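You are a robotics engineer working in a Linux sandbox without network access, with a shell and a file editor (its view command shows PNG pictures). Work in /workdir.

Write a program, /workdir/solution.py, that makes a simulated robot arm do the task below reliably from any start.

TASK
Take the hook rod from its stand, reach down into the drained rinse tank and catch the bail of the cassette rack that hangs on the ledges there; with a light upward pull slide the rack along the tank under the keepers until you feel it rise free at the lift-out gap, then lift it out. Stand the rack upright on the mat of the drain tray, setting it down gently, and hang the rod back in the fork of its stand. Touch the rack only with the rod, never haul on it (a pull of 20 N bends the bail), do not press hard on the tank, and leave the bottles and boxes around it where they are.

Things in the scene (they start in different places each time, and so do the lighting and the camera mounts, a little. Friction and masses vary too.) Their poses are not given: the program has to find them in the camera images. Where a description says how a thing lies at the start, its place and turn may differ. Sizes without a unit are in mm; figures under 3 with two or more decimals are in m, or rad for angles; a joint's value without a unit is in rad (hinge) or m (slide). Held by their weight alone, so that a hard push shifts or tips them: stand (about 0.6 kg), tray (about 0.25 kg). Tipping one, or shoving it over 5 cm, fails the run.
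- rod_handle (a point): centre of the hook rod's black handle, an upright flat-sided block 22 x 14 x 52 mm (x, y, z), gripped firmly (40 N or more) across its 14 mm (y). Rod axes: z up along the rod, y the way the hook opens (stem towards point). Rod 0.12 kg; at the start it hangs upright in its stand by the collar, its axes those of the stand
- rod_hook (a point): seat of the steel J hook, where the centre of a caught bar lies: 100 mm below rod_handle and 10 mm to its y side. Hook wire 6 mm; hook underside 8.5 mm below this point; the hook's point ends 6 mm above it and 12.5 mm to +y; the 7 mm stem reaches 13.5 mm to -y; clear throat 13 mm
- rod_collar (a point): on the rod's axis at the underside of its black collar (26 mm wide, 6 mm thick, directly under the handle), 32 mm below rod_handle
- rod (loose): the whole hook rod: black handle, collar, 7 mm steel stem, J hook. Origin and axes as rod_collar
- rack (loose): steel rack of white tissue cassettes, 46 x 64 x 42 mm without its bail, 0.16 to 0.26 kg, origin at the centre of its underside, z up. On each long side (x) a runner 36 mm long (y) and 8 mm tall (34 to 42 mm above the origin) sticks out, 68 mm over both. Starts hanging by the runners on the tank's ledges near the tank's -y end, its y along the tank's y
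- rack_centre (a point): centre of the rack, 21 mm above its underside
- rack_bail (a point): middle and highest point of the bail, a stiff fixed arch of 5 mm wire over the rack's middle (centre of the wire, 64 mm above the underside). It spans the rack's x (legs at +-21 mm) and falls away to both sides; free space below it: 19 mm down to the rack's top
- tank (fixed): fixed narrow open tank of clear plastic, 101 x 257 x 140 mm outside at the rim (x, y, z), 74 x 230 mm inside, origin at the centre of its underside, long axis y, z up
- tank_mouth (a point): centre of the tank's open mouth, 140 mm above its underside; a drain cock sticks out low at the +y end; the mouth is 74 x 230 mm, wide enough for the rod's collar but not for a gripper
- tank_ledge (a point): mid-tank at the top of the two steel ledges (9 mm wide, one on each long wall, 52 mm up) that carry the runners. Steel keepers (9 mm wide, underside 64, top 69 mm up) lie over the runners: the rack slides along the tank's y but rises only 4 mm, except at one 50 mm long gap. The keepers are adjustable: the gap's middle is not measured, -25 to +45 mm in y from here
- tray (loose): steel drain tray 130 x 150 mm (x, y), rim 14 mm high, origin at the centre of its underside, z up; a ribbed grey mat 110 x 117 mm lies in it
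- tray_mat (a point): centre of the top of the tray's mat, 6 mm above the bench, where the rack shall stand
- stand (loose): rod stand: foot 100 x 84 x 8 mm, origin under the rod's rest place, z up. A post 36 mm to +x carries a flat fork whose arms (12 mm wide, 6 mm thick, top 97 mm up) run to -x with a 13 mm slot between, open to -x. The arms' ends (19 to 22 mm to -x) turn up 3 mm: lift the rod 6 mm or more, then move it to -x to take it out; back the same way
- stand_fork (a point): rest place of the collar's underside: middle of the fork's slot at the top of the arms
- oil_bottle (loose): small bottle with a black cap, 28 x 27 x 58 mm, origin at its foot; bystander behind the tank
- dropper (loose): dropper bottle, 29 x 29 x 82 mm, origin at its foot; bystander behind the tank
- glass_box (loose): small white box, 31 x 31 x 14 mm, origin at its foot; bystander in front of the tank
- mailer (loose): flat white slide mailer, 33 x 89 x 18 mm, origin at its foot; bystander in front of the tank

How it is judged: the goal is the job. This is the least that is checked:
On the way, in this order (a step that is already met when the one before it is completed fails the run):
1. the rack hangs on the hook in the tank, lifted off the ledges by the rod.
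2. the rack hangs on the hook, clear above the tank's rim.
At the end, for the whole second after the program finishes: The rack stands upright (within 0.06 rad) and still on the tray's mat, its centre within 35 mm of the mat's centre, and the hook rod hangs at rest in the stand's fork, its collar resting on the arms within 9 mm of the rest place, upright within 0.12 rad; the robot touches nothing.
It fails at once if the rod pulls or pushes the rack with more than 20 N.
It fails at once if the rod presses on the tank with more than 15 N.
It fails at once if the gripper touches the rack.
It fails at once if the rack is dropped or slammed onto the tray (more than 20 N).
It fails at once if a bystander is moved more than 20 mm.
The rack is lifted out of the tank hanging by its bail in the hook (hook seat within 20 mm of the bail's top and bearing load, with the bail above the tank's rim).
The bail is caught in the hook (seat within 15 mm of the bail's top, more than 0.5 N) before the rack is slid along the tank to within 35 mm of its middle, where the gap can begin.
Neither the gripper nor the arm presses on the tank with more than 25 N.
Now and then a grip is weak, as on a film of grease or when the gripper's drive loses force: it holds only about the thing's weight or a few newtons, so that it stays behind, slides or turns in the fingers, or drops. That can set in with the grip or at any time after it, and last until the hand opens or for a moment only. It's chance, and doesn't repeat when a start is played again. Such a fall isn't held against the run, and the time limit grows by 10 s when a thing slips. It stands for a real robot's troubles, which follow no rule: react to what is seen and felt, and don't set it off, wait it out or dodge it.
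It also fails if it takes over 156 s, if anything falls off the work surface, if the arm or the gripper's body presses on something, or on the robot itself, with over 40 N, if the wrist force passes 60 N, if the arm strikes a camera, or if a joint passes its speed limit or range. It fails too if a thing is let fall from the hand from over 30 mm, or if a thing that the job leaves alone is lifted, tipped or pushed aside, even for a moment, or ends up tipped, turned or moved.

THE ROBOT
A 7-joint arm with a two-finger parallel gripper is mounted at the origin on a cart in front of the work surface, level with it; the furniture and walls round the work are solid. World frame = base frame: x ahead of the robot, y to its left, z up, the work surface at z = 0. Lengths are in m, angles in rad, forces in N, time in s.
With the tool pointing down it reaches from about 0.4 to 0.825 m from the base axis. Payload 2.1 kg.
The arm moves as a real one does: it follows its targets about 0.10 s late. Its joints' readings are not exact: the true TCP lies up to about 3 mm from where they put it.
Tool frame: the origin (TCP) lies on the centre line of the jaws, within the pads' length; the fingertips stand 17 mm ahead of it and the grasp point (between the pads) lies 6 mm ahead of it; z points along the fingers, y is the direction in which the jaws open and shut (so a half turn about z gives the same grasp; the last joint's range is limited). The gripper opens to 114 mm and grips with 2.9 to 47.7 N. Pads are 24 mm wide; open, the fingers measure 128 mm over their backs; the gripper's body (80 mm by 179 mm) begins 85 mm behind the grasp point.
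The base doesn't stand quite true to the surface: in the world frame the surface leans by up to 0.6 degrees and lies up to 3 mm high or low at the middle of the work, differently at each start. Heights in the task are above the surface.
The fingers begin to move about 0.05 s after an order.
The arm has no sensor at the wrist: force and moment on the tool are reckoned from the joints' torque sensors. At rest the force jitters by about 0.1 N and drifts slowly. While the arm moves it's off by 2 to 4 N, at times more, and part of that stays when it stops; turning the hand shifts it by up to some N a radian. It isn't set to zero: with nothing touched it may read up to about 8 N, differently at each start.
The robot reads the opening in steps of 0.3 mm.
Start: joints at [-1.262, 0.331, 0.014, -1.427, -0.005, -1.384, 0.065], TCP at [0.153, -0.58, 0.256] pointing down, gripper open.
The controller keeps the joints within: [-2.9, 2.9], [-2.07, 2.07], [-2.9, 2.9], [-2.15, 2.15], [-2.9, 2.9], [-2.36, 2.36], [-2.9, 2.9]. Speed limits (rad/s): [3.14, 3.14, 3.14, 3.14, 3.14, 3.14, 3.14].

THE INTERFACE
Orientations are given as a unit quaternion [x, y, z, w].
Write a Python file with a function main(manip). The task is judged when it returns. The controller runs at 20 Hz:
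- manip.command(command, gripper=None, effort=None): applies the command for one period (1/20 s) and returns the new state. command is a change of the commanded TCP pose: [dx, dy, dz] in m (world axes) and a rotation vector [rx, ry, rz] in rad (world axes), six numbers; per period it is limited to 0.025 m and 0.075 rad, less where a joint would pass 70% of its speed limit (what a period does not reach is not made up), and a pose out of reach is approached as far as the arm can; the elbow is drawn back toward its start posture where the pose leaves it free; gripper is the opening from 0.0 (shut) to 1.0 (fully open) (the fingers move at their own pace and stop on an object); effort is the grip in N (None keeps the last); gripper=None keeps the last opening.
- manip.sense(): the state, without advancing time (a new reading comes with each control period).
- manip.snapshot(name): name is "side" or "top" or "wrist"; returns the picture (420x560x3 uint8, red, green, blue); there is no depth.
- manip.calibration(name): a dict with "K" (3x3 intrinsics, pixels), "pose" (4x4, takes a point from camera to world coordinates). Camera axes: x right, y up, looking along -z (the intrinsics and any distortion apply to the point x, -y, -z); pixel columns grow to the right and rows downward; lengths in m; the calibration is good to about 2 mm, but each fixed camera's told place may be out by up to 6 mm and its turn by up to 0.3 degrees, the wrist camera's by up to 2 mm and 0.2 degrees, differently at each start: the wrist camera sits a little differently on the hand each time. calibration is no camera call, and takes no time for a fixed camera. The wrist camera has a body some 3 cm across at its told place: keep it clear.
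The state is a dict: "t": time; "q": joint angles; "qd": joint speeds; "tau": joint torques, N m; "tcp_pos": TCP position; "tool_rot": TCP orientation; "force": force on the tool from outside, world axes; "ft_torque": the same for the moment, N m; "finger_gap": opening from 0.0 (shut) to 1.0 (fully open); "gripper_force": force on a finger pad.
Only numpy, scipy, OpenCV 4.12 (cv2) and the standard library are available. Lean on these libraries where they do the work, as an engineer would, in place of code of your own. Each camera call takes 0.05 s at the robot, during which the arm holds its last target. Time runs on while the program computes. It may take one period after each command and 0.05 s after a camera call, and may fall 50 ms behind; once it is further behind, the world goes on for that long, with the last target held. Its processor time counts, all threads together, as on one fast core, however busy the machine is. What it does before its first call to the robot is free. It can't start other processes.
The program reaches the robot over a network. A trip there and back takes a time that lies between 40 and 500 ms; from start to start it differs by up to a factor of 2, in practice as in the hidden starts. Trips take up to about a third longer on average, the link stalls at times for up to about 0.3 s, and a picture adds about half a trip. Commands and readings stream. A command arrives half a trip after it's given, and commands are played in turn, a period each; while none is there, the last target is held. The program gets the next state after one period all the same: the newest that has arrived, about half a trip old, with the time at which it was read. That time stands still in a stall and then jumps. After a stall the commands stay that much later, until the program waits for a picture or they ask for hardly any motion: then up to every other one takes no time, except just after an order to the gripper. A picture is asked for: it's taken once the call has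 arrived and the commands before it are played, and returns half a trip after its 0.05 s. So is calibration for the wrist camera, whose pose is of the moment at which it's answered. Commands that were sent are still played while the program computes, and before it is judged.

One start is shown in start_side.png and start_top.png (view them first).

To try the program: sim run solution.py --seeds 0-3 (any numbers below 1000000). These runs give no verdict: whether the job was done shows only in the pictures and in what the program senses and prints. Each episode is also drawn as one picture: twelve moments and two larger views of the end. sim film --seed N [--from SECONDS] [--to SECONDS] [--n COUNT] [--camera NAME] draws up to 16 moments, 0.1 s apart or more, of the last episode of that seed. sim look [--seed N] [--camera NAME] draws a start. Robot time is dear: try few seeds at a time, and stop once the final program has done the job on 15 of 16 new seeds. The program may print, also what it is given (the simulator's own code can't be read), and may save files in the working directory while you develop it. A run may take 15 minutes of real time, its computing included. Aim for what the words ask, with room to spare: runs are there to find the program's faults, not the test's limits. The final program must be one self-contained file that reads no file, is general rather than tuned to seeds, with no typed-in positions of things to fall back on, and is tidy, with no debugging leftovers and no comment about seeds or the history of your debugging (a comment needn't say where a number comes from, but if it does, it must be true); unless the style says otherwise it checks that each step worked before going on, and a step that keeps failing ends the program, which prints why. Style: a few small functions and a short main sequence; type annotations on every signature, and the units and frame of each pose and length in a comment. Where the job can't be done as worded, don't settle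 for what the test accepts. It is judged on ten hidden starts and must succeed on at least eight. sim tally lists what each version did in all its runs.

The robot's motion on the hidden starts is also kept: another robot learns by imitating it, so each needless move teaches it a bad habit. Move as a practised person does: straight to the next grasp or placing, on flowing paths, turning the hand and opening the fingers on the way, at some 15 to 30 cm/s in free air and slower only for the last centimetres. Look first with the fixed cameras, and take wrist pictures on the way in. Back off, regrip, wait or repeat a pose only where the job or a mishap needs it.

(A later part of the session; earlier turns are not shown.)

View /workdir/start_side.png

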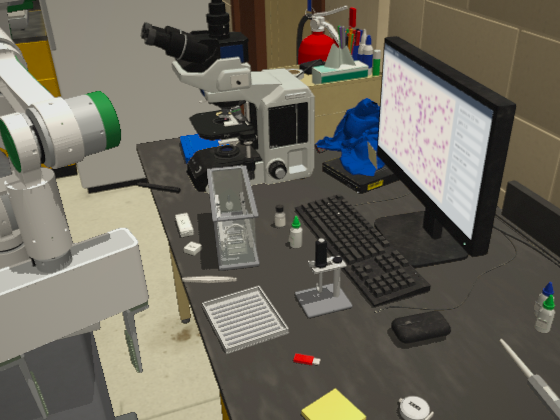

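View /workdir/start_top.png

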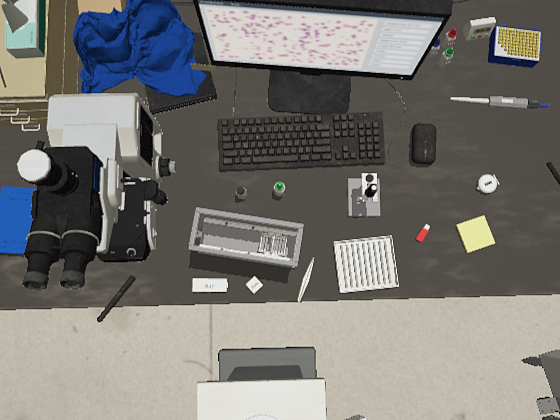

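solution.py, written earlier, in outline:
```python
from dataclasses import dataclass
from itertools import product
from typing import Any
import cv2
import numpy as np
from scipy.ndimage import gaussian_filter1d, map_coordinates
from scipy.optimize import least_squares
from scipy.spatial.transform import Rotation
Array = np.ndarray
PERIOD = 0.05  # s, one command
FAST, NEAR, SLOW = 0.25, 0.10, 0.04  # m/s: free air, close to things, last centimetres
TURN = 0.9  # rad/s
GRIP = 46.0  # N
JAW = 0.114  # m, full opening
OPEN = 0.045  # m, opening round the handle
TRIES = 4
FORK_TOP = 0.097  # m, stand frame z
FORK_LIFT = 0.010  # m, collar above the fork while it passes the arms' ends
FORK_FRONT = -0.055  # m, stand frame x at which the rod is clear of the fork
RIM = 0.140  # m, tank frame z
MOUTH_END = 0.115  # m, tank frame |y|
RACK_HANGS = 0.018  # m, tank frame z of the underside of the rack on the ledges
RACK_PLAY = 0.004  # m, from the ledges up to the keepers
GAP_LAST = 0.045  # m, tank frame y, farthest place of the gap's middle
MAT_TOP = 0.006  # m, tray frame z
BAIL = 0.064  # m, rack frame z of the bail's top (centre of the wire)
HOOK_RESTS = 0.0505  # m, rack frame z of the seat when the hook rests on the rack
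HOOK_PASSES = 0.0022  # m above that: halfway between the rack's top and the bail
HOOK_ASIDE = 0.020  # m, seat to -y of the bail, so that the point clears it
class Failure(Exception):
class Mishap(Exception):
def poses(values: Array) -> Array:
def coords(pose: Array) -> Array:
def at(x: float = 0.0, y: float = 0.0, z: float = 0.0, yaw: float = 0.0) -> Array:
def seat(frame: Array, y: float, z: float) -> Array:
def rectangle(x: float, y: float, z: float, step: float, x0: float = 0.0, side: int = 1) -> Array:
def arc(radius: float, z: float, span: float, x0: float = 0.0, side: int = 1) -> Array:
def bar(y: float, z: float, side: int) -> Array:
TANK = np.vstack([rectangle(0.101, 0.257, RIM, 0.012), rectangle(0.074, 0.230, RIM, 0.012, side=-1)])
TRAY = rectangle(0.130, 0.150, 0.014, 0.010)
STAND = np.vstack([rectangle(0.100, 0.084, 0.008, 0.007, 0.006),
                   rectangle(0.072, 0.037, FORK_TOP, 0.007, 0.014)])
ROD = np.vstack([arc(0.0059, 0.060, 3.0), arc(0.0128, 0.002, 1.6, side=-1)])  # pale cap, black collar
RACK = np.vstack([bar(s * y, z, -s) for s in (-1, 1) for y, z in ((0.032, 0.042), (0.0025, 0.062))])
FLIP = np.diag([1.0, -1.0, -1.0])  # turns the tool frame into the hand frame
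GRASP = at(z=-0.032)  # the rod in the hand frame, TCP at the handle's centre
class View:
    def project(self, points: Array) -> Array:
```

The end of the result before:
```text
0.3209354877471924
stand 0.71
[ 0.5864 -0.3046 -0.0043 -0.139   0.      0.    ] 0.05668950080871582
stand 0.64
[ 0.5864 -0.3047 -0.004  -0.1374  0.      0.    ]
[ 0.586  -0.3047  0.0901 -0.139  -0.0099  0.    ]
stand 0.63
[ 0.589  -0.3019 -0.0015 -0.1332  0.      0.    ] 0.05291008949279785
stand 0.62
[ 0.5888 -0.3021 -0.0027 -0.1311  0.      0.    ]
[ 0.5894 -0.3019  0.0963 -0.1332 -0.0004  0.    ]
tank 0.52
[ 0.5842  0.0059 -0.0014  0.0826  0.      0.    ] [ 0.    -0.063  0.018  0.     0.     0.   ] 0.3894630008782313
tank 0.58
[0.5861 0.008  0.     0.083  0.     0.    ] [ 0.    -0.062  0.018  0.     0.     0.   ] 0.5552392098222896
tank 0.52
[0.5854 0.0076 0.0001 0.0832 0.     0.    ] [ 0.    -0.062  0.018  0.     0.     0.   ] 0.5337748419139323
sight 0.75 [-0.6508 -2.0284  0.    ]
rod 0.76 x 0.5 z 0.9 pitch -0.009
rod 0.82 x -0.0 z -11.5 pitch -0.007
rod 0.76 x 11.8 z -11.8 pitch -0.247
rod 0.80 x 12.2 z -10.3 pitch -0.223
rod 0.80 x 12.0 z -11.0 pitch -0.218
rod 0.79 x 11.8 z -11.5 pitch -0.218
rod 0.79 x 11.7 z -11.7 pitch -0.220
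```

```bash
cd /workdir; cat > go.sh <<'E'
cat solution.py rec.py > dev.py; sim run dev.py --seeds $1
E
cat > show.py <<'E'
import pickle,glob,cv2,numpy as np,sys
f=sys.argv[1] if sys.argv[1].endswith('pkl') else sorted(glob.glob('d/s*.pkl'))[int(sys.argv[1])]
L=pickle.load(open(f,'rb'))
ims=[cv2.resize(p[1][90:370,140:420],None,fx=1.7,fy=1.7,interpolation=cv2.INTER_CUBIC) for p in L['pics'][1:]]
n=(len(ims)+3)//4;ims+=[ims[0]*0]*4
cv2.imwrite('pics/m.png',np.vstack([np.hstack(ims[i*4:i*4+4]) for i in range(n)])[...,::-1])
P=np.cumsum([c[0][:3] for c in L['cmd']],0)+[.153,-.58,.2555]
pat=sys.argv[2].split(',') if len(sys.argv)>2 else [];k=int(sys.argv[3]) if len(sys.argv)>3 else 3
for p,(c,g,s,w) in list(zip(P,L['cmd']))[::k]:
  if any(x in '/'.join(w) for x in pat): print('/'.join(w[-2:]),round(s['t'],2),(p*1000).round(1),(s['tcp_pos']*1000).round(1),s['force'].round(1),round(s['finger_gap']*114,1),round(s['gripper_force']))
E
sh go.sh 0; python3 show.py -1 catch,slide,rest_hook
```

View /workdir/pics/m.png

```text
seed 0: stopped at 17.37 s: the program stopped with an error, or used up its computing time (17.37 s, 0.42 s of it while the program computed)
  peaks (forces smoothed over 0.04 s; joint_speed as a share of its limit): {'wrist_N': 2.17, 'joint_speed': 0.17}
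  printed:
    Traceback (most recent call last):
      File "/workdir/dev.py", line 478, in main
        try: _main(M())
             ~~~~~^^^^^
      File "/workdir/dev.py", line 439, in main
        rack = catch_bail(arm, tank, rack)
      File "/workdir/dev.py", line 387, in catch_bail
        rack = rest_hook(arm, rack, 0.008)
      File "/workdir/dev.py", line 379, in rest_hook
        raise Mishap("the hook did not meet the top of the rack")
    program.Mishap: the hook did not meet the top of the rack
    stand 0.67
    [ 0.4464 -0.3069 -0.0009 -0.0337  0.      0.    ]
    sight 0.75 [ 0.5978 -0.2391  0.    ]
    rod 0.74 x 0.4 z 0.6 pitch -0.006
    rod 0.74 x 0.4 z 0.7 pitch -0.006
    tank 0.44
    [0.4379 0.0616 0.0053 0.2191 0.     0.    ] [-0.    -0.052  0.018 -0.     0.     0.   ] 0.6494410805682403
    /workdir/d/s1799214534.31_34488_4652.pkl
seed 0 drawn, picture: /workdir/pics/film_6_0.png
1 run
catch_bail/move 11.42 [463.3 -26.9 273.2] [464.5 -28.6 280.8] [-10.7  -4.4  -5.7] 13.8 46
catch_bail/move 11.57 [459.  -21.7 247. ] [464.5 -28.6 280.8] [-10.5  -4.1  -5.8] 13.8 46
catch_bail/move 11.72 [456.7 -18.9 221.4] [464.5 -28.6 280.8] [-10.5  -4.2  -5.7] 13.8 46
catch_bail/move 11.86 [456.6 -18.8 200. ] [464.3 -28.4 280.4] [-9.9 -4.3 -5.8] 13.8 46
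catch_bail/move 12.0 [456.6 -18.8 188.6] [464.3 -26.6 267.9] [-8.7 -5.8 -4. ] 13.8 46
catch_bail/move 12.17 [456.6 -18.8 182.6] [458.  -21.4 237.7] [-10.   -5.   -5.7] 13.8 46
catch_bail/move 12.32 [456.6 -18.8 178.9] [456.6 -18.6 212.5] [-10.2  -2.7  -3. ] 13.8 46
rest_hook/feel 12.47 [456.6 -18.8 178.5] [457.8 -18.7 195.5] [-8.3 -4.2 -4. ] 13.8 46
rest_hook/feel 12.62 [456.6 -18.8 178.5] [457.4 -18.9 186.8] [-8.8 -4.2 -3.4] 13.8 46
rest_hook/feel 12.77 [456.6 -18.8 178.5] [457.  -19.  181.1] [-8.  -2.8 -3.5] 13.8 46
rest_hook/feel 12.91 [456.6 -18.8 178. ] [456.8 -19.1 178.9] [-8.1 -4.5 -3.1] 13.8 46
rest_hook/feel 13.07 [456.6 -18.8 177.6] [456.1 -19.2 178.2] [-7.  -4.6 -2.7] 13.8 46
rest_hook/feel 13.21 [456.6 -18.8 177.1] [455.5 -19.1 177.7] [-7.5 -5.  -3. ] 13.8 46
rest_hook/feel 13.35 [456.6 -18.8 176.6] [454.9 -19.1 177.1] [-9.1 -5.5 -3.1] 13.8 46
rest_hook/feel 13.52 [456.6 -18.8 176.1] [455.7 -19.1 177.2] [-10.6  -4.2  -3.2] 13.8 46
rest_hook/feel 13.67 [456.6 -18.8 175.7] [456.2 -19.  177.1] [-10.1  -5.   -3.9] 13.8 46
rest_hook/feel 13.82 [456.6 -18.8 175.2] [456.4 -19.  176.8] [-9.6 -5.1 -3.9] 13.8 46
rest_hook/feel 13.97 [456.6 -18.8 174.7] [456.5 -19.  176.4] [-10.8  -4.4  -3.3] 13.8 46
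rest_hook/feel 14.12 [456.6 -18.8 174.3] [456.5 -19.  176. ] [-10.5  -3.9  -3.5] 13.8 46
rest_hook/feel 14.28 [456.6 -18.8 173.8] [456.5 -19.  175.5] [-10.7  -4.1  -3.3] 13.8 46
rest_hook/feel 14.39 [456.6 -18.8 173.3] [456.5 -19.  175.1] [-10.5  -4.5  -3.3] 13.8 46
rest_hook/feel 14.55 [456.6 -18.8 172.8] [456.5 -19.  174.6] [-10.6  -5.   -3.2] 13.8 46
rest_hook/feel 14.72 [456.6 -18.8 172.4] [456.5 -19.  174.1] [-10.3  -4.7  -3.9] 13.8 46
rest_hook/feel 14.86 [456.6 -18.8 171.9] [456.5 -19.  173.7] [-9.9 -5.  -3.7] 13.8 46
rest_hook/feel 15.01 [456.6 -18.8 171.4] [456.5 -19.  173.2] [-9.8 -4.7 -3.8] 13.8 46
rest_hook/feel 15.18 [456.6 -18.8 170.9] [456.5 -19.  172.7] [-10.4  -5.3  -3.2] 13.8 46
rest_hook/feel 15.32 [456.6 -18.8 170.5] [456.6 -19.  172.2] [-9.8 -5.7 -3. ] 13.8 46
rest_hook/feel 15.43 [456.6 -18.8 170. ] [456.6 -19.  171.9] [-10.1  -5.8  -3.7] 13.8 46
rest_hook/feel 15.62 [456.6 -18.8 169.5] [456.6 -19.  171.3] [-9.4 -6.  -3.4] 13.8 46
rest_hook/feel 15.77 [456.6 -18.8 169. ] [456.7 -19.  170.9] [-8.8 -5.2 -3.9] 13.8 46
rest_hook/feel 15.88 [456.6 -18.8 168.6] [456.7 -19.  170.6] [-9.6 -4.8 -3.8] 13.8 46
rest_hook/feel 16.06 [456.6 -18.8 168.1] [456.8 -19.  170.1] [-9.4 -4.2 -4. ] 13.8 46
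rest_hook/feel 16.21 [456.6 -18.8 167.6] [456.9 -19.  169.7] [-9.7 -4.2 -4. ] 13.8 46
rest_hook/feel 16.38 [456.6 -18.8 167.1] [457.  -19.  169.3] [-10.5  -4.3  -3.3] 13.8 46
rest_hook/feel 16.52 [456.6 -18.8 166.7] [457.2 -19.  168.9] [-9.6 -4.2 -3.8] 13.8 46
rest_hook/feel 16.66 [456.6 -18.8 166.5] [457.3 -19.  168.6] [-9.8 -3.7 -3.9] 13.8 46
rest_hook/feel 16.79 [456.6 -18.8 166.5] [457.4 -19.  168.3] [-9.9 -3.8 -4.8] 13.8 46
rest_hook/feel 16.96 [456.6 -18.8 166.5] [457.2 -19.  167.6] [-9.6 -5.2 -4.7] 13.8 46
rest_hook/feel 17.12 [456.6 -18.8 166.5] [456.8 -19.  166.9] [-8.9 -4.5 -3. ] 13.8 46
```

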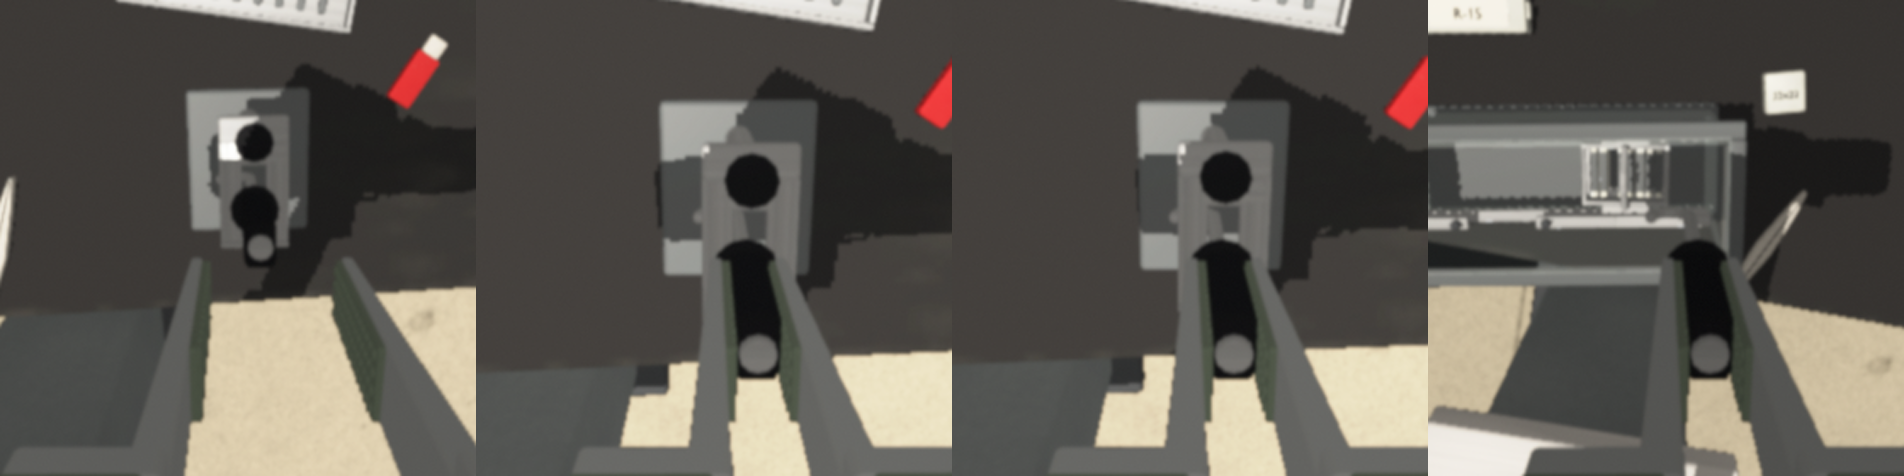

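```bash
cd /workdir; cat > an.py <<'E'
from solution import *
import pickle,glob,time,sys
np.set_printoptions(precision=4,suppress=True,linewidth=160)
def load(f):
    L=pickle.load(open(f if isinstance(f,str) else sorted(glob.glob('d/s*.pkl'))[f],'rb'))
    a=Arm.__new__(Arm);c,a.state=L['cal']['wrist'];eye=np.linalg.inv(a.hand())@c['pose']
    V=[]
    for n,im,s,w in L['pics']:
        a.state=s
        V.append(View(brightness(im),c['K'],a.hand()@eye) if n=='wrist' else View(brightness(im),L['cal'][n][0]['K'],L['cal'][n][0]['pose']));V[-1].rgb=im;V[-1].state=s;V[-1].w=w;V[-1].hand=a.hand()
    return L,V
def ov(v,items,S=5):
    im=cv2.resize((255*(v.rgb/255)**.7).astype(np.uint8),None,fx=S,fy=S,interpolation=cv2.INTER_CUBIC)
    for o,p in items:
        for u in v.draw(o,p)[0]: cv2.circle(im,tuple(np.rint((u+.5)*S-.5).astype(int)),2,(255,0,0),-1)
    return im[...,::-1]
E
cat > t3.py <<'E'
from an import *
L,V=load(-1)
t0=search_bench(V[0],TANK,'',[]);print(coords(t0))
t=locate(V[4],TANK,t0,'tank');print(coords(t))
n=len(TANK)//2+2
for o in (rectangle(0.101, 0.257, RIM, 0.012),rectangle(0.074, 0.230, RIM, 0.012, side=-1)):
  for z in (-.006,0): print(coords(refine(V[4],o,at(z=z)@t,x=.005,y=.005,z=.01,yaw=.03)))
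cv2.imwrite('pics/m.png',ov(V[4],[(TANK,t),(RACK,t@at(y=-.052,z=.018))])[650:1400,200:1900])
E
python3 t3.py
```

View /workdir/pics/m.png

```text
[0.445  0.06   0.     0.2094 0.     0.    ]
tank 0.44
[0.4373 0.0617 0.0052 0.2192 0.     0.    ]
[0.4369 0.0618 0.0035 0.2195 0.     0.    ]
[0.4369 0.0618 0.0036 0.2195 0.     0.    ]
[0.4381 0.0614 0.0071 0.2203 0.     0.    ]
[0.4381 0.0614 0.0071 0.2204 0.     0.    ]
```

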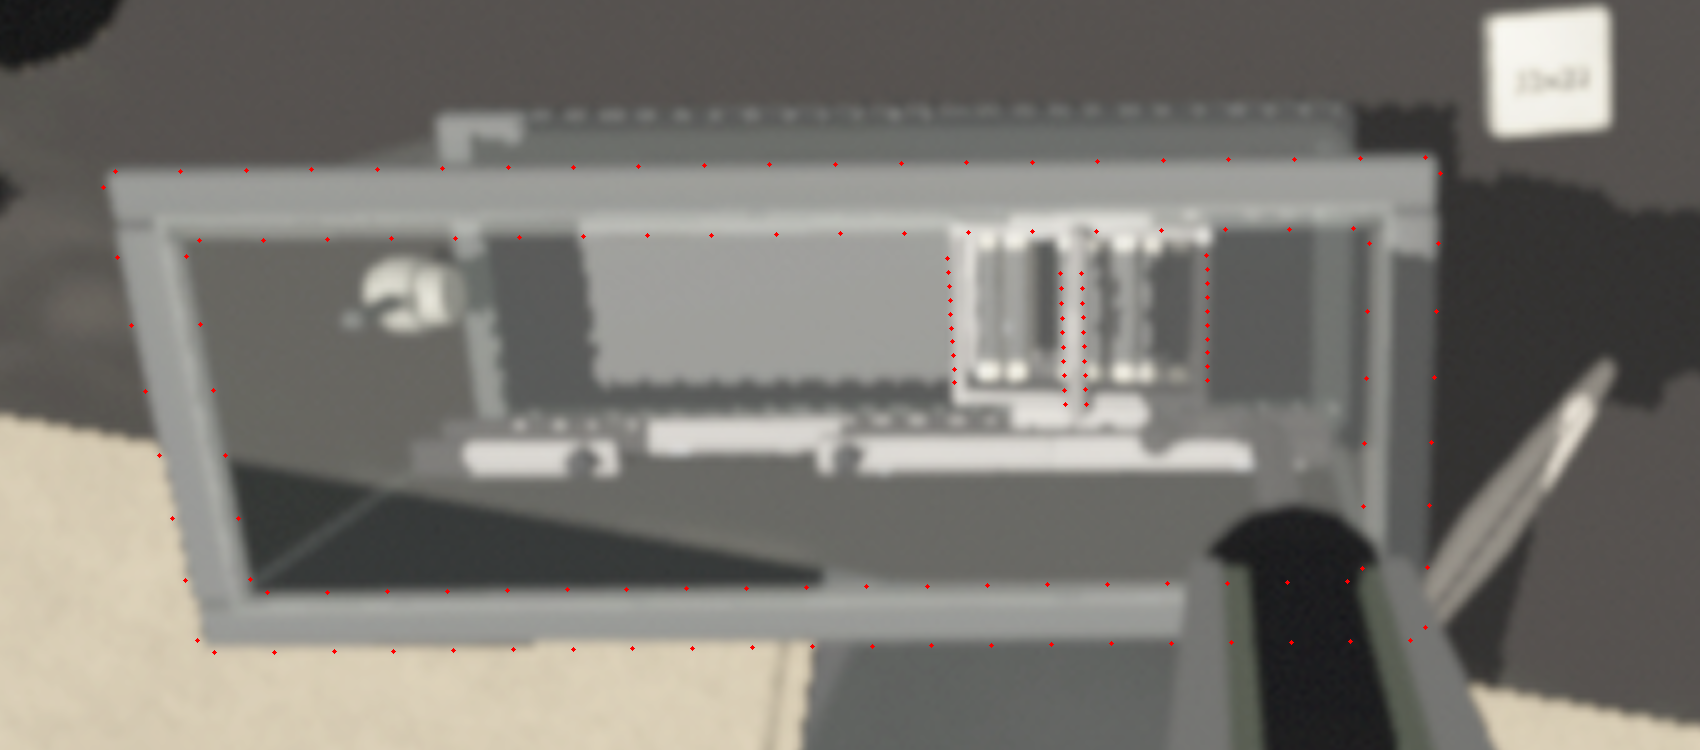

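```bash
cd /workdir; python3 - <<'E'
s=open('solution.py').read()
s=s.replace('''    rack = catch_bail(arm, tank, rack)
''','''    arm.move((seat(rack, -0.022, BAIL + 0.005), 0.1),(seat(rack, -0.022, HOOK_RESTS), SLOW))
    arm.look()
    print(arm.feel(-0.016,3.0), arm.rod()[2,3]-seat(rack,0,HOOK_RESTS)[2,3]); arm.look(); manip.snapshot("side"); manip.calibration("side")
    arm.move((seat(rack, -0.022, HOOK_RESTS+0.003), SLOW),(seat(rack, -0.030, HOOK_RESTS+0.003), SLOW),ease=.2);arm.hold(.5)
    print(arm.feel(-0.016,3.0), arm.rod()[2,3]-seat(rack,0,HOOK_RESTS)[2,3]); arm.look()
    return
''')
open('probe4.py','w').write(s+open('rec.py').read())
E
sim run probe4.py --seeds 0;python3 show.py -1 feel 4
```

View /workdir/pics/m.png

```text
seed 0: ran (31.23 s, 0.4 s of it while the program computed)
  peaks (forces smoothed over 0.04 s; joint_speed as a share of its limit): {'wrist_N': 5.58, 'joint_speed': 0.17}
  printed:
    stand 0.67
    [ 0.4464 -0.307  -0.0009 -0.0332  0.      0.    ]
    sight 0.75 [ 0.5369 -0.2431  0.    ]
    rod 0.74 x 0.4 z 0.8 pitch -0.005
    rod 0.74 x 0.4 z 0.7 pitch -0.006
    tank 0.44
    [0.4378 0.0614 0.0052 0.2197 0.     0.    ] [-0.    -0.052  0.018 -0.     0.     0.   ] 0.6574660029639119
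    False -0.01536666622124147
    False -0.012203561343870878
    /workdir/d/s1799214595.95_34488_4652.pkl
seed 0 drawn, picture: /workdir/pics/film_7_0.png
1 run
feel 13.89 [457.  -20.9 174.3] [456.2 -21.1 173.9] [-10.   -5.1  -3.8] 13.8 46
feel 14.1 [457.  -20.9 173.7] [456.2 -21.1 173.9] [-10.4  -5.1  -3.5] 13.8 46
feel 14.3 [457.  -20.9 173. ] [456.2 -21.1 173.9] [-10.4  -5.   -3.6] 13.8 46
feel 14.5 [457.  -20.9 172.4] [456.5 -21.1 173.8] [-10.1  -5.3  -3.5] 13.8 46
feel 14.69 [457.  -20.9 171.8] [456.8 -21.1 173.4] [-10.1  -5.4  -4.5] 13.8 46
feel 14.88 [457.  -20.9 171.2] [456.9 -21.1 172.9] [-9.7 -5.7 -4.2] 13.8 46
feel 15.08 [457.  -20.9 170.5] [456.9 -21.1 172.2] [-10.1  -5.4  -3.8] 13.8 46
feel 15.3 [457.  -20.9 169.9] [456.9 -21.1 171.6] [-9.9 -6.1 -3.4] 13.8 46
feel 15.45 [457.  -20.9 169.3] [456.9 -21.1 171.1] [-10.1  -5.8  -3.9] 13.8 46
feel 15.69 [457.  -20.9 168.6] [456.9 -21.1 170.4] [-8.9 -5.7 -4.1] 13.8 46
feel 15.85 [457.  -20.9 168. ] [456.9 -21.1 169.9] [-9.7 -5.3 -4. ] 13.8 46
feel 16.08 [457.  -20.9 167.4] [456.9 -21.1 169.1] [-9.3 -4.2 -4. ] 13.8 46
feel 16.29 [457.  -20.9 166.7] [457.  -21.1 168.5] [-9.8 -4.2 -3.6] 13.8 46
feel 16.5 [457.  -20.9 166.1] [457.1 -21.1 167.9] [-9.4 -4.  -3.9] 13.8 46
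feel 16.68 [457.  -20.9 165.5] [457.2 -21.  167.5] [-9.7 -3.8 -3.4] 13.8 46
feel 16.89 [457.  -20.9 164.8] [457.2 -20.9 167.1] [-9.2 -4.  -2.2] 13.8 46
feel 17.09 [457.  -20.9 164.2] [457.2 -21.  166.6] [-9.2 -3.9 -0.8] 13.8 46
feel 17.27 [457.  -20.9 163.6] [457.2 -21.1 166.1] [-9.1 -4.5 -1.3] 13.8 46
feel 17.5 [457.  -20.9 162.9] [457.3 -21.2 165.5] [-9.7 -6.2 -1.7] 13.8 46
feel 17.69 [457.  -20.9 162.3] [457.3 -21.1 165. ] [-10.7  -5.7  -1.2] 13.8 46
feel 17.88 [457.  -20.9 161.7] [457.4 -20.9 164.6] [-11.2  -4.4   1.2] 13.8 46
feel 18.09 [457.  -20.9 161.1] [456.4 -20.8 162. ] [-8.2 -4.1 -2.9] 13.8 46
feel 18.3 [457.  -20.9 160.4] [456.7 -21.7 161.4] [-7.9 -4.8 -4.6] 13.8 46
feel 18.48 [457.  -20.9 159.8] [457.8 -21.  161.2] [-8.6 -5.8 -3.9] 13.8 46
feel 18.65 [457.  -20.9 159.2] [457.9 -21.  160.9] [-9.1 -4.9 -3.8] 13.8 46
feel 18.88 [457.  -20.9 158.5] [457.5 -21.1 160.5] [-8.6 -5.3 -4.1] 13.8 46
feel 19.08 [457.  -20.9 158.5] [456.9 -21.1 159.7] [-7.8 -5.8 -4.2] 13.8 46
feel 19.29 [457.  -20.9 158.5] [456.9 -21.1 159. ] [-8.2 -4.7 -4.6] 13.8 46
feel 19.5 [457.  -20.9 158.5] [456.9 -21.1 158.5] [-8.5 -4.9 -4.6] 13.8 46
feel 19.7 [457.  -20.9 158.5] [456.8 -21.1 158.4] [-8.1 -4.5 -4.2] 13.8 46
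feel 19.9 [457.  -20.9 158.5] [456.7 -21.1 158.3] [-8.2 -4.4 -4.1] 13.8 46
feel 22.86 [458.7 -28.7 177.2] [458.6 -30.1 178.6] [-8.7 -2.1 -4.9] 13.8 46
feel 23.03 [458.7 -28.7 176.5] [458.6 -29.  178. ] [-9.1 -5.  -4. ] 13.8 46
feel 23.27 [458.7 -28.7 175.9] [458.6 -28.6 177.5] [-9.9 -4.5 -4.7] 13.8 46
feel 23.47 [458.7 -28.7 175.3] [458.6 -28.4 177.3] [-9.8 -4.2 -4.2] 13.8 46
feel 23.68 [458.7 -28.7 174.6] [459.3 -28.4 177. ] [-10.2  -5.6  -4.1] 13.8 46
feel 23.88 [458.7 -28.7 174. ] [459.8 -28.6 176.7] [-10.   -5.6  -4.3] 13.8 46
feel 24.06 [458.7 -28.7 173.4] [459.8 -28.9 176.1] [-9.3 -5.4 -6.2] 13.8 46
feel 24.06 [458.7 -28.7 172.7] [459.8 -28.9 176.1] [-9.3 -5.4 -6.2] 13.8 46
feel 24.44 [458.7 -28.7 172.1] [458.8 -29.  174.2] [-8.1 -6.4 -3.5] 13.8 46
feel 24.68 [458.7 -28.7 171.5] [458.7 -29.  173.9] [-8.8 -5.4 -3.4] 13.8 46
feel 24.85 [458.7 -28.7 170.8] [458.7 -29.  173.2] [-9.5 -5.3 -3.5] 13.8 46
feel 25.07 [458.7 -28.7 170.2] [458.6 -29.2 172.5] [-9.4 -5.2 -4. ] 13.8 46
feel 25.28 [458.7 -28.7 169.6] [458.6 -29.2 171.9] [-9.5 -5.3 -4.1] 13.8 46
feel 25.48 [458.7 -28.7 168.9] [458.7 -29.2 171.2] [-9.1 -4.9 -3.5] 13.8 46
feel 25.67 [458.7 -28.7 168.3] [458.7 -29.1 170.7] [-8.9 -5.1 -3.2] 13.8 46
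feel 25.88 [458.7 -28.7 167.7] [458.6 -29.2 170. ] [-9.6 -4.9 -2.4] 13.8 46
feel 26.07 [458.7 -28.7 167.1] [458.7 -29.  169.4] [-8.8 -4.8 -1.5] 13.8 46
feel 26.26 [458.7 -28.7 166.4] [458.7 -28.9 168.8] [-9.3 -5.5 -2.4] 13.8 46
feel 26.46 [458.7 -28.7 165.8] [458.7 -28.8 168.2] [-9.9 -6.1 -2.8] 13.8 46
feel 26.67 [458.7 -28.7 165.2] [458.7 -28.9 167.5] [-10.2  -6.1  -3.2] 13.8 46
feel 26.88 [458.7 -28.7 164.5] [458.7 -28.9 167.1] [-10.2  -6.7  -2.1] 13.8 46
feel 26.92 [458.7 -28.7 163.9] [458.7 -28.9 167. ] [-10.2  -6.6  -2. ] 13.8 46
feel 27.28 [458.7 -28.7 163.3] [458.7 -28.8 165.8] [-8.5 -5.1 -1.6] 13.8 46
feel 27.48 [458.7 -28.7 162.6] [458.7 -28.7 165.1] [-8.8 -4.5 -0.7] 13.8 46
feel 27.66 [458.7 -28.7 162. ] [458.7 -28.5 164.6] [-9.1 -3.8  0.1] 13.8 46
feel 27.88 [458.7 -28.7 161.5] [457.5 -29.  162.9] [-9.7 -3.3 -3.7] 13.8 46
feel 28.08 [458.7 -28.7 161.5] [458.4 -29.1 162.4] [-9.7 -4.4 -3.8] 13.8 46
feel 28.27 [458.7 -28.7 161.5] [459.2 -29.1 162.3] [-10.4  -4.3  -4.6] 13.8 46
feel 28.42 [458.7 -28.7 161.5] [459.  -29.1 161.9] [-9.6 -3.9 -4.2] 13.8 46
feel 28.65 [458.7 -28.7 161.5] [458.7 -29.  161.5] [-8.  -4.4 -4.4] 13.8 46
```

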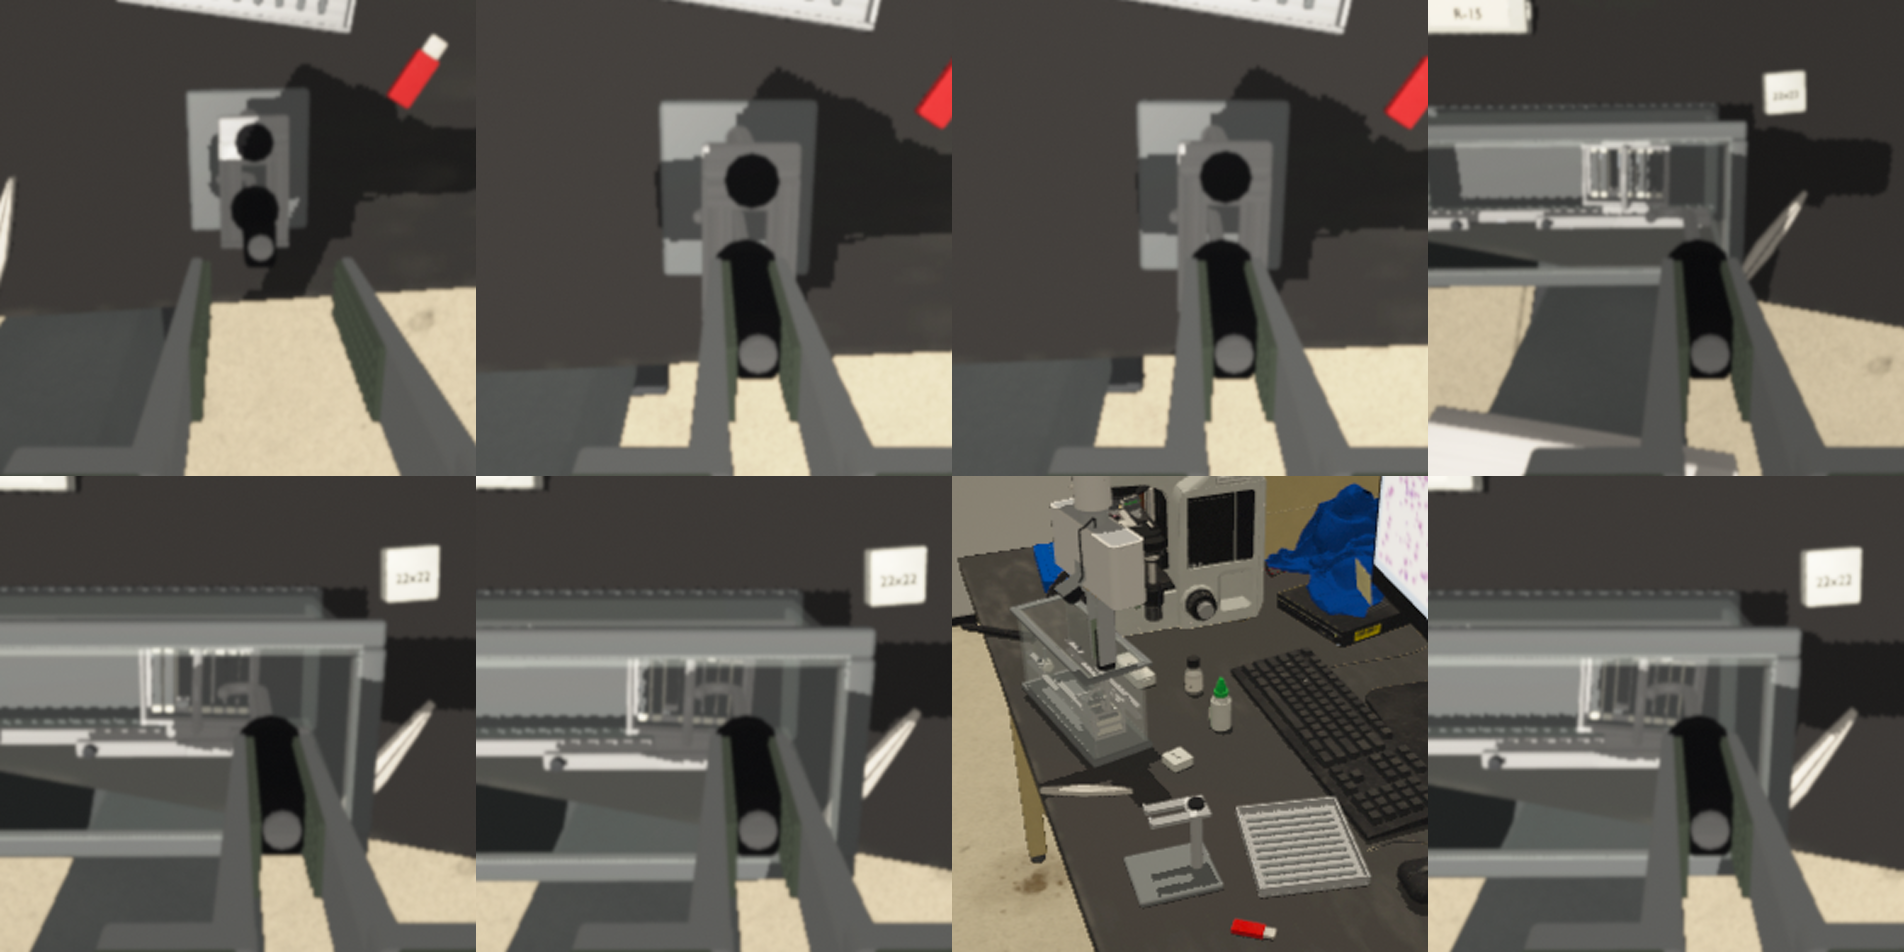

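```bash
cd /workdir; cat > t3.py <<'E'
from an import *
L,V=load(-1)
t=locate(V[4],TANK,search_bench(V[0],TANK,'',[]),'tank')
ims=[]
hook=np.array([[0,.01+y,-.068+z,1,0,0] for y,z in [(0,0),(0,-.0055),(.0095,.003),(-.01,.003),(-.01,.02)]])
for i in (4,5,6,8):
    ti=locate(V[i],TANK,t,'tank');print(coords(ti))
    r,sc=search_near(V[i],RACK,ti@at(z=.018),y=span(.083,.0005));print(coords(np.linalg.inv(ti)@r),sc,coords(np.linalg.inv(ti)@V[i].hand))
    ims.append(ov(V[i],[(RACK,r),(hook,V[i].hand@GRASP)],8)[1250:2000,1600:2550])
cv2.imwrite('pics/m.png',np.vstack([np.hstack(ims[:2]),np.hstack(ims[2:])]))
P=np.cumsum([c[0][:3] for c in L['cmd']],0)
for c,g,s,w in L['cmd'][::4]:
    if 'feel' in w and s['t']<20: print(round(s['t'],2),s['tcp_pos'][2].round(4),s['q'].round(4),s['ft_torque'].round(2))
E
python3 t3.py
```

View /workdir/pics/m.png

```text
tank 0.44
tank 0.49
[0.4373 0.0615 0.0053 0.2197 0.     0.    ]
[-0.    -0.052  0.018  0.     0.     0.   ] 0.6571930144290731 [ 0.0069 -0.094   0.2755 -0.0102 -0.0017 -0.001 ]
tank 0.39
[0.4369 0.0617 0.0041 0.2209 0.     0.    ]
[ 0.    -0.052  0.018 -0.     0.     0.   ] 0.4522448195949099 [ 0.0007 -0.0851  0.1698 -0.0001 -0.0003 -0.001 ]
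tank 0.37
[0.4351 0.0707 0.0043 0.2194 0.     0.    ]
[ 0.     -0.0695  0.018  -0.      0.      0.    ] 0.44462869996753557 [ 0.0008 -0.0943  0.1538  0.0013 -0.0007 -0.0009]
tank 0.38
[0.4371 0.062  0.0039 0.2206 0.     0.    ]
[ 0.     -0.0685  0.018  -0.      0.      0.    ] 0.38853537299051333 [ 0.0012 -0.0935  0.1576 -0.0001 -0.0019 -0.0012]
13.89 0.1739 [-0.0112  0.088   0.0496 -1.9159 -0.0058 -1.1373 -0.1801] [-0.97  1.72  0.47]
14.1 0.1739 [-0.0112  0.088   0.0495 -1.9159 -0.0057 -1.1373 -0.1802] [-0.97  1.76  0.48]
14.3 0.1739 [-0.0112  0.088   0.0496 -1.9159 -0.0057 -1.1373 -0.1802] [-0.97  1.78  0.48]
14.5 0.1738 [-0.0053  0.0893  0.0432 -1.9149 -0.0051 -1.1364 -0.1808] [-1.02  1.73  0.47]
14.69 0.1734 [ 0.0031  0.0912  0.0344 -1.9139 -0.0043 -1.135  -0.1816] [-1.06  1.72  0.46]
14.88 0.1729 [ 0.0109  0.0929  0.026  -1.9134 -0.0035 -1.1336 -0.1824] [-1.1   1.63  0.45]
15.08 0.1722 [ 0.0185  0.0947  0.018  -1.913  -0.0027 -1.1321 -0.1832] [-1.05  1.71  0.46]
15.3 0.1716 [ 0.0261  0.0965  0.0099 -1.9127 -0.0019 -1.1305 -0.184 ] [-1.13  1.69  0.45]
15.45 0.1711 [ 0.031   0.0977  0.0046 -1.9126 -0.0014 -1.1294 -0.1846] [-1.11  1.74  0.47]
15.69 0.1704 [ 0.0381  0.0996 -0.003  -1.9125 -0.0005 -1.1277 -0.1854] [-1.07  1.5   0.41]
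15.85 0.1699 [ 0.0426  0.1008 -0.0078 -1.9124  0.     -1.1265 -0.1859] [-1.03  1.64  0.45]
16.08 0.1691 [ 0.0488  0.1025 -0.0145 -1.9124  0.0008 -1.1248 -0.1867] [-0.81  1.59  0.44]
16.29 0.1685 [ 0.0538  0.1039 -0.0199 -1.9124  0.0014 -1.1232 -0.1873] [-0.82  1.67  0.46]
16.5 0.1679 [ 0.0586  0.1053 -0.025  -1.9124  0.002  -1.1217 -0.1879] [-0.8   1.61  0.44]
16.68 0.1675 [ 0.0623  0.1064 -0.0289 -1.9124  0.0027 -1.1205 -0.1884] [-0.74  1.67  0.45]
16.89 0.1671 [ 0.0666  0.1075 -0.0333 -1.9123  0.0033 -1.1196 -0.1889] [-0.73  1.58  0.43]
17.09 0.1666 [ 0.0702  0.1087 -0.0374 -1.9122  0.0037 -1.1185 -0.1894] [-0.7   1.57  0.42]
17.27 0.1661 [ 0.0732  0.1099 -0.0408 -1.9122  0.004  -1.1175 -0.1898] [-0.84  1.56  0.43]
17.5 0.1655 [ 0.0767  0.1113 -0.0447 -1.9122  0.0045 -1.1163 -0.1903] [-1.18  1.65  0.45]
17.69 0.165 [ 0.0795  0.1123 -0.0477 -1.9124  0.005  -1.115  -0.1908] [-1.12  1.88  0.48]
17.88 0.1646 [ 0.0822  0.1127 -0.0503 -1.913   0.0059 -1.1132 -0.192 ] [-0.83  2.01  0.5 ]
18.09 0.162 [ 0.0849  0.1153 -0.053  -1.9166  0.0064 -1.1095 -0.1967] [-0.75  1.37  0.38]
18.3 0.1614 [ 0.0864  0.1163 -0.0563 -1.9169  0.0063 -1.1071 -0.1941] [-0.96  1.39  0.38]
18.48 0.1612 [ 0.0897  0.1168 -0.0582 -1.9169  0.0064 -1.1035 -0.1932] [-1.1   1.45  0.39]
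18.65 0.1609 [ 0.0913  0.1175 -0.06   -1.9169  0.0065 -1.1027 -0.193 ] [-0.95  1.56  0.42]
18.88 0.1605 [ 0.0933  0.1185 -0.0625 -1.9169  0.0072 -1.103  -0.193 ] [-1.03  1.48  0.4 ]
19.08 0.1597 [ 0.095   0.1195 -0.0644 -1.9178  0.0076 -1.103  -0.193 ] [-1.13  1.31  0.35]
19.29 0.159 [ 0.0966  0.1204 -0.0662 -1.9184  0.008  -1.1012 -0.193 ] [-0.92  1.38  0.37]
19.5 0.1585 [ 0.0982  0.1212 -0.0679 -1.9189  0.0083 -1.1    -0.1935] [-0.98  1.43  0.39]
19.7 0.1584 [ 0.0996  0.1214 -0.0694 -1.9189  0.0086 -1.0999 -0.1938] [-0.9   1.39  0.38]
19.9 0.1583 [ 0.1009  0.1217 -0.0709 -1.9189  0.0088 -1.0999 -0.1941] [-0.87  1.38  0.37]
```

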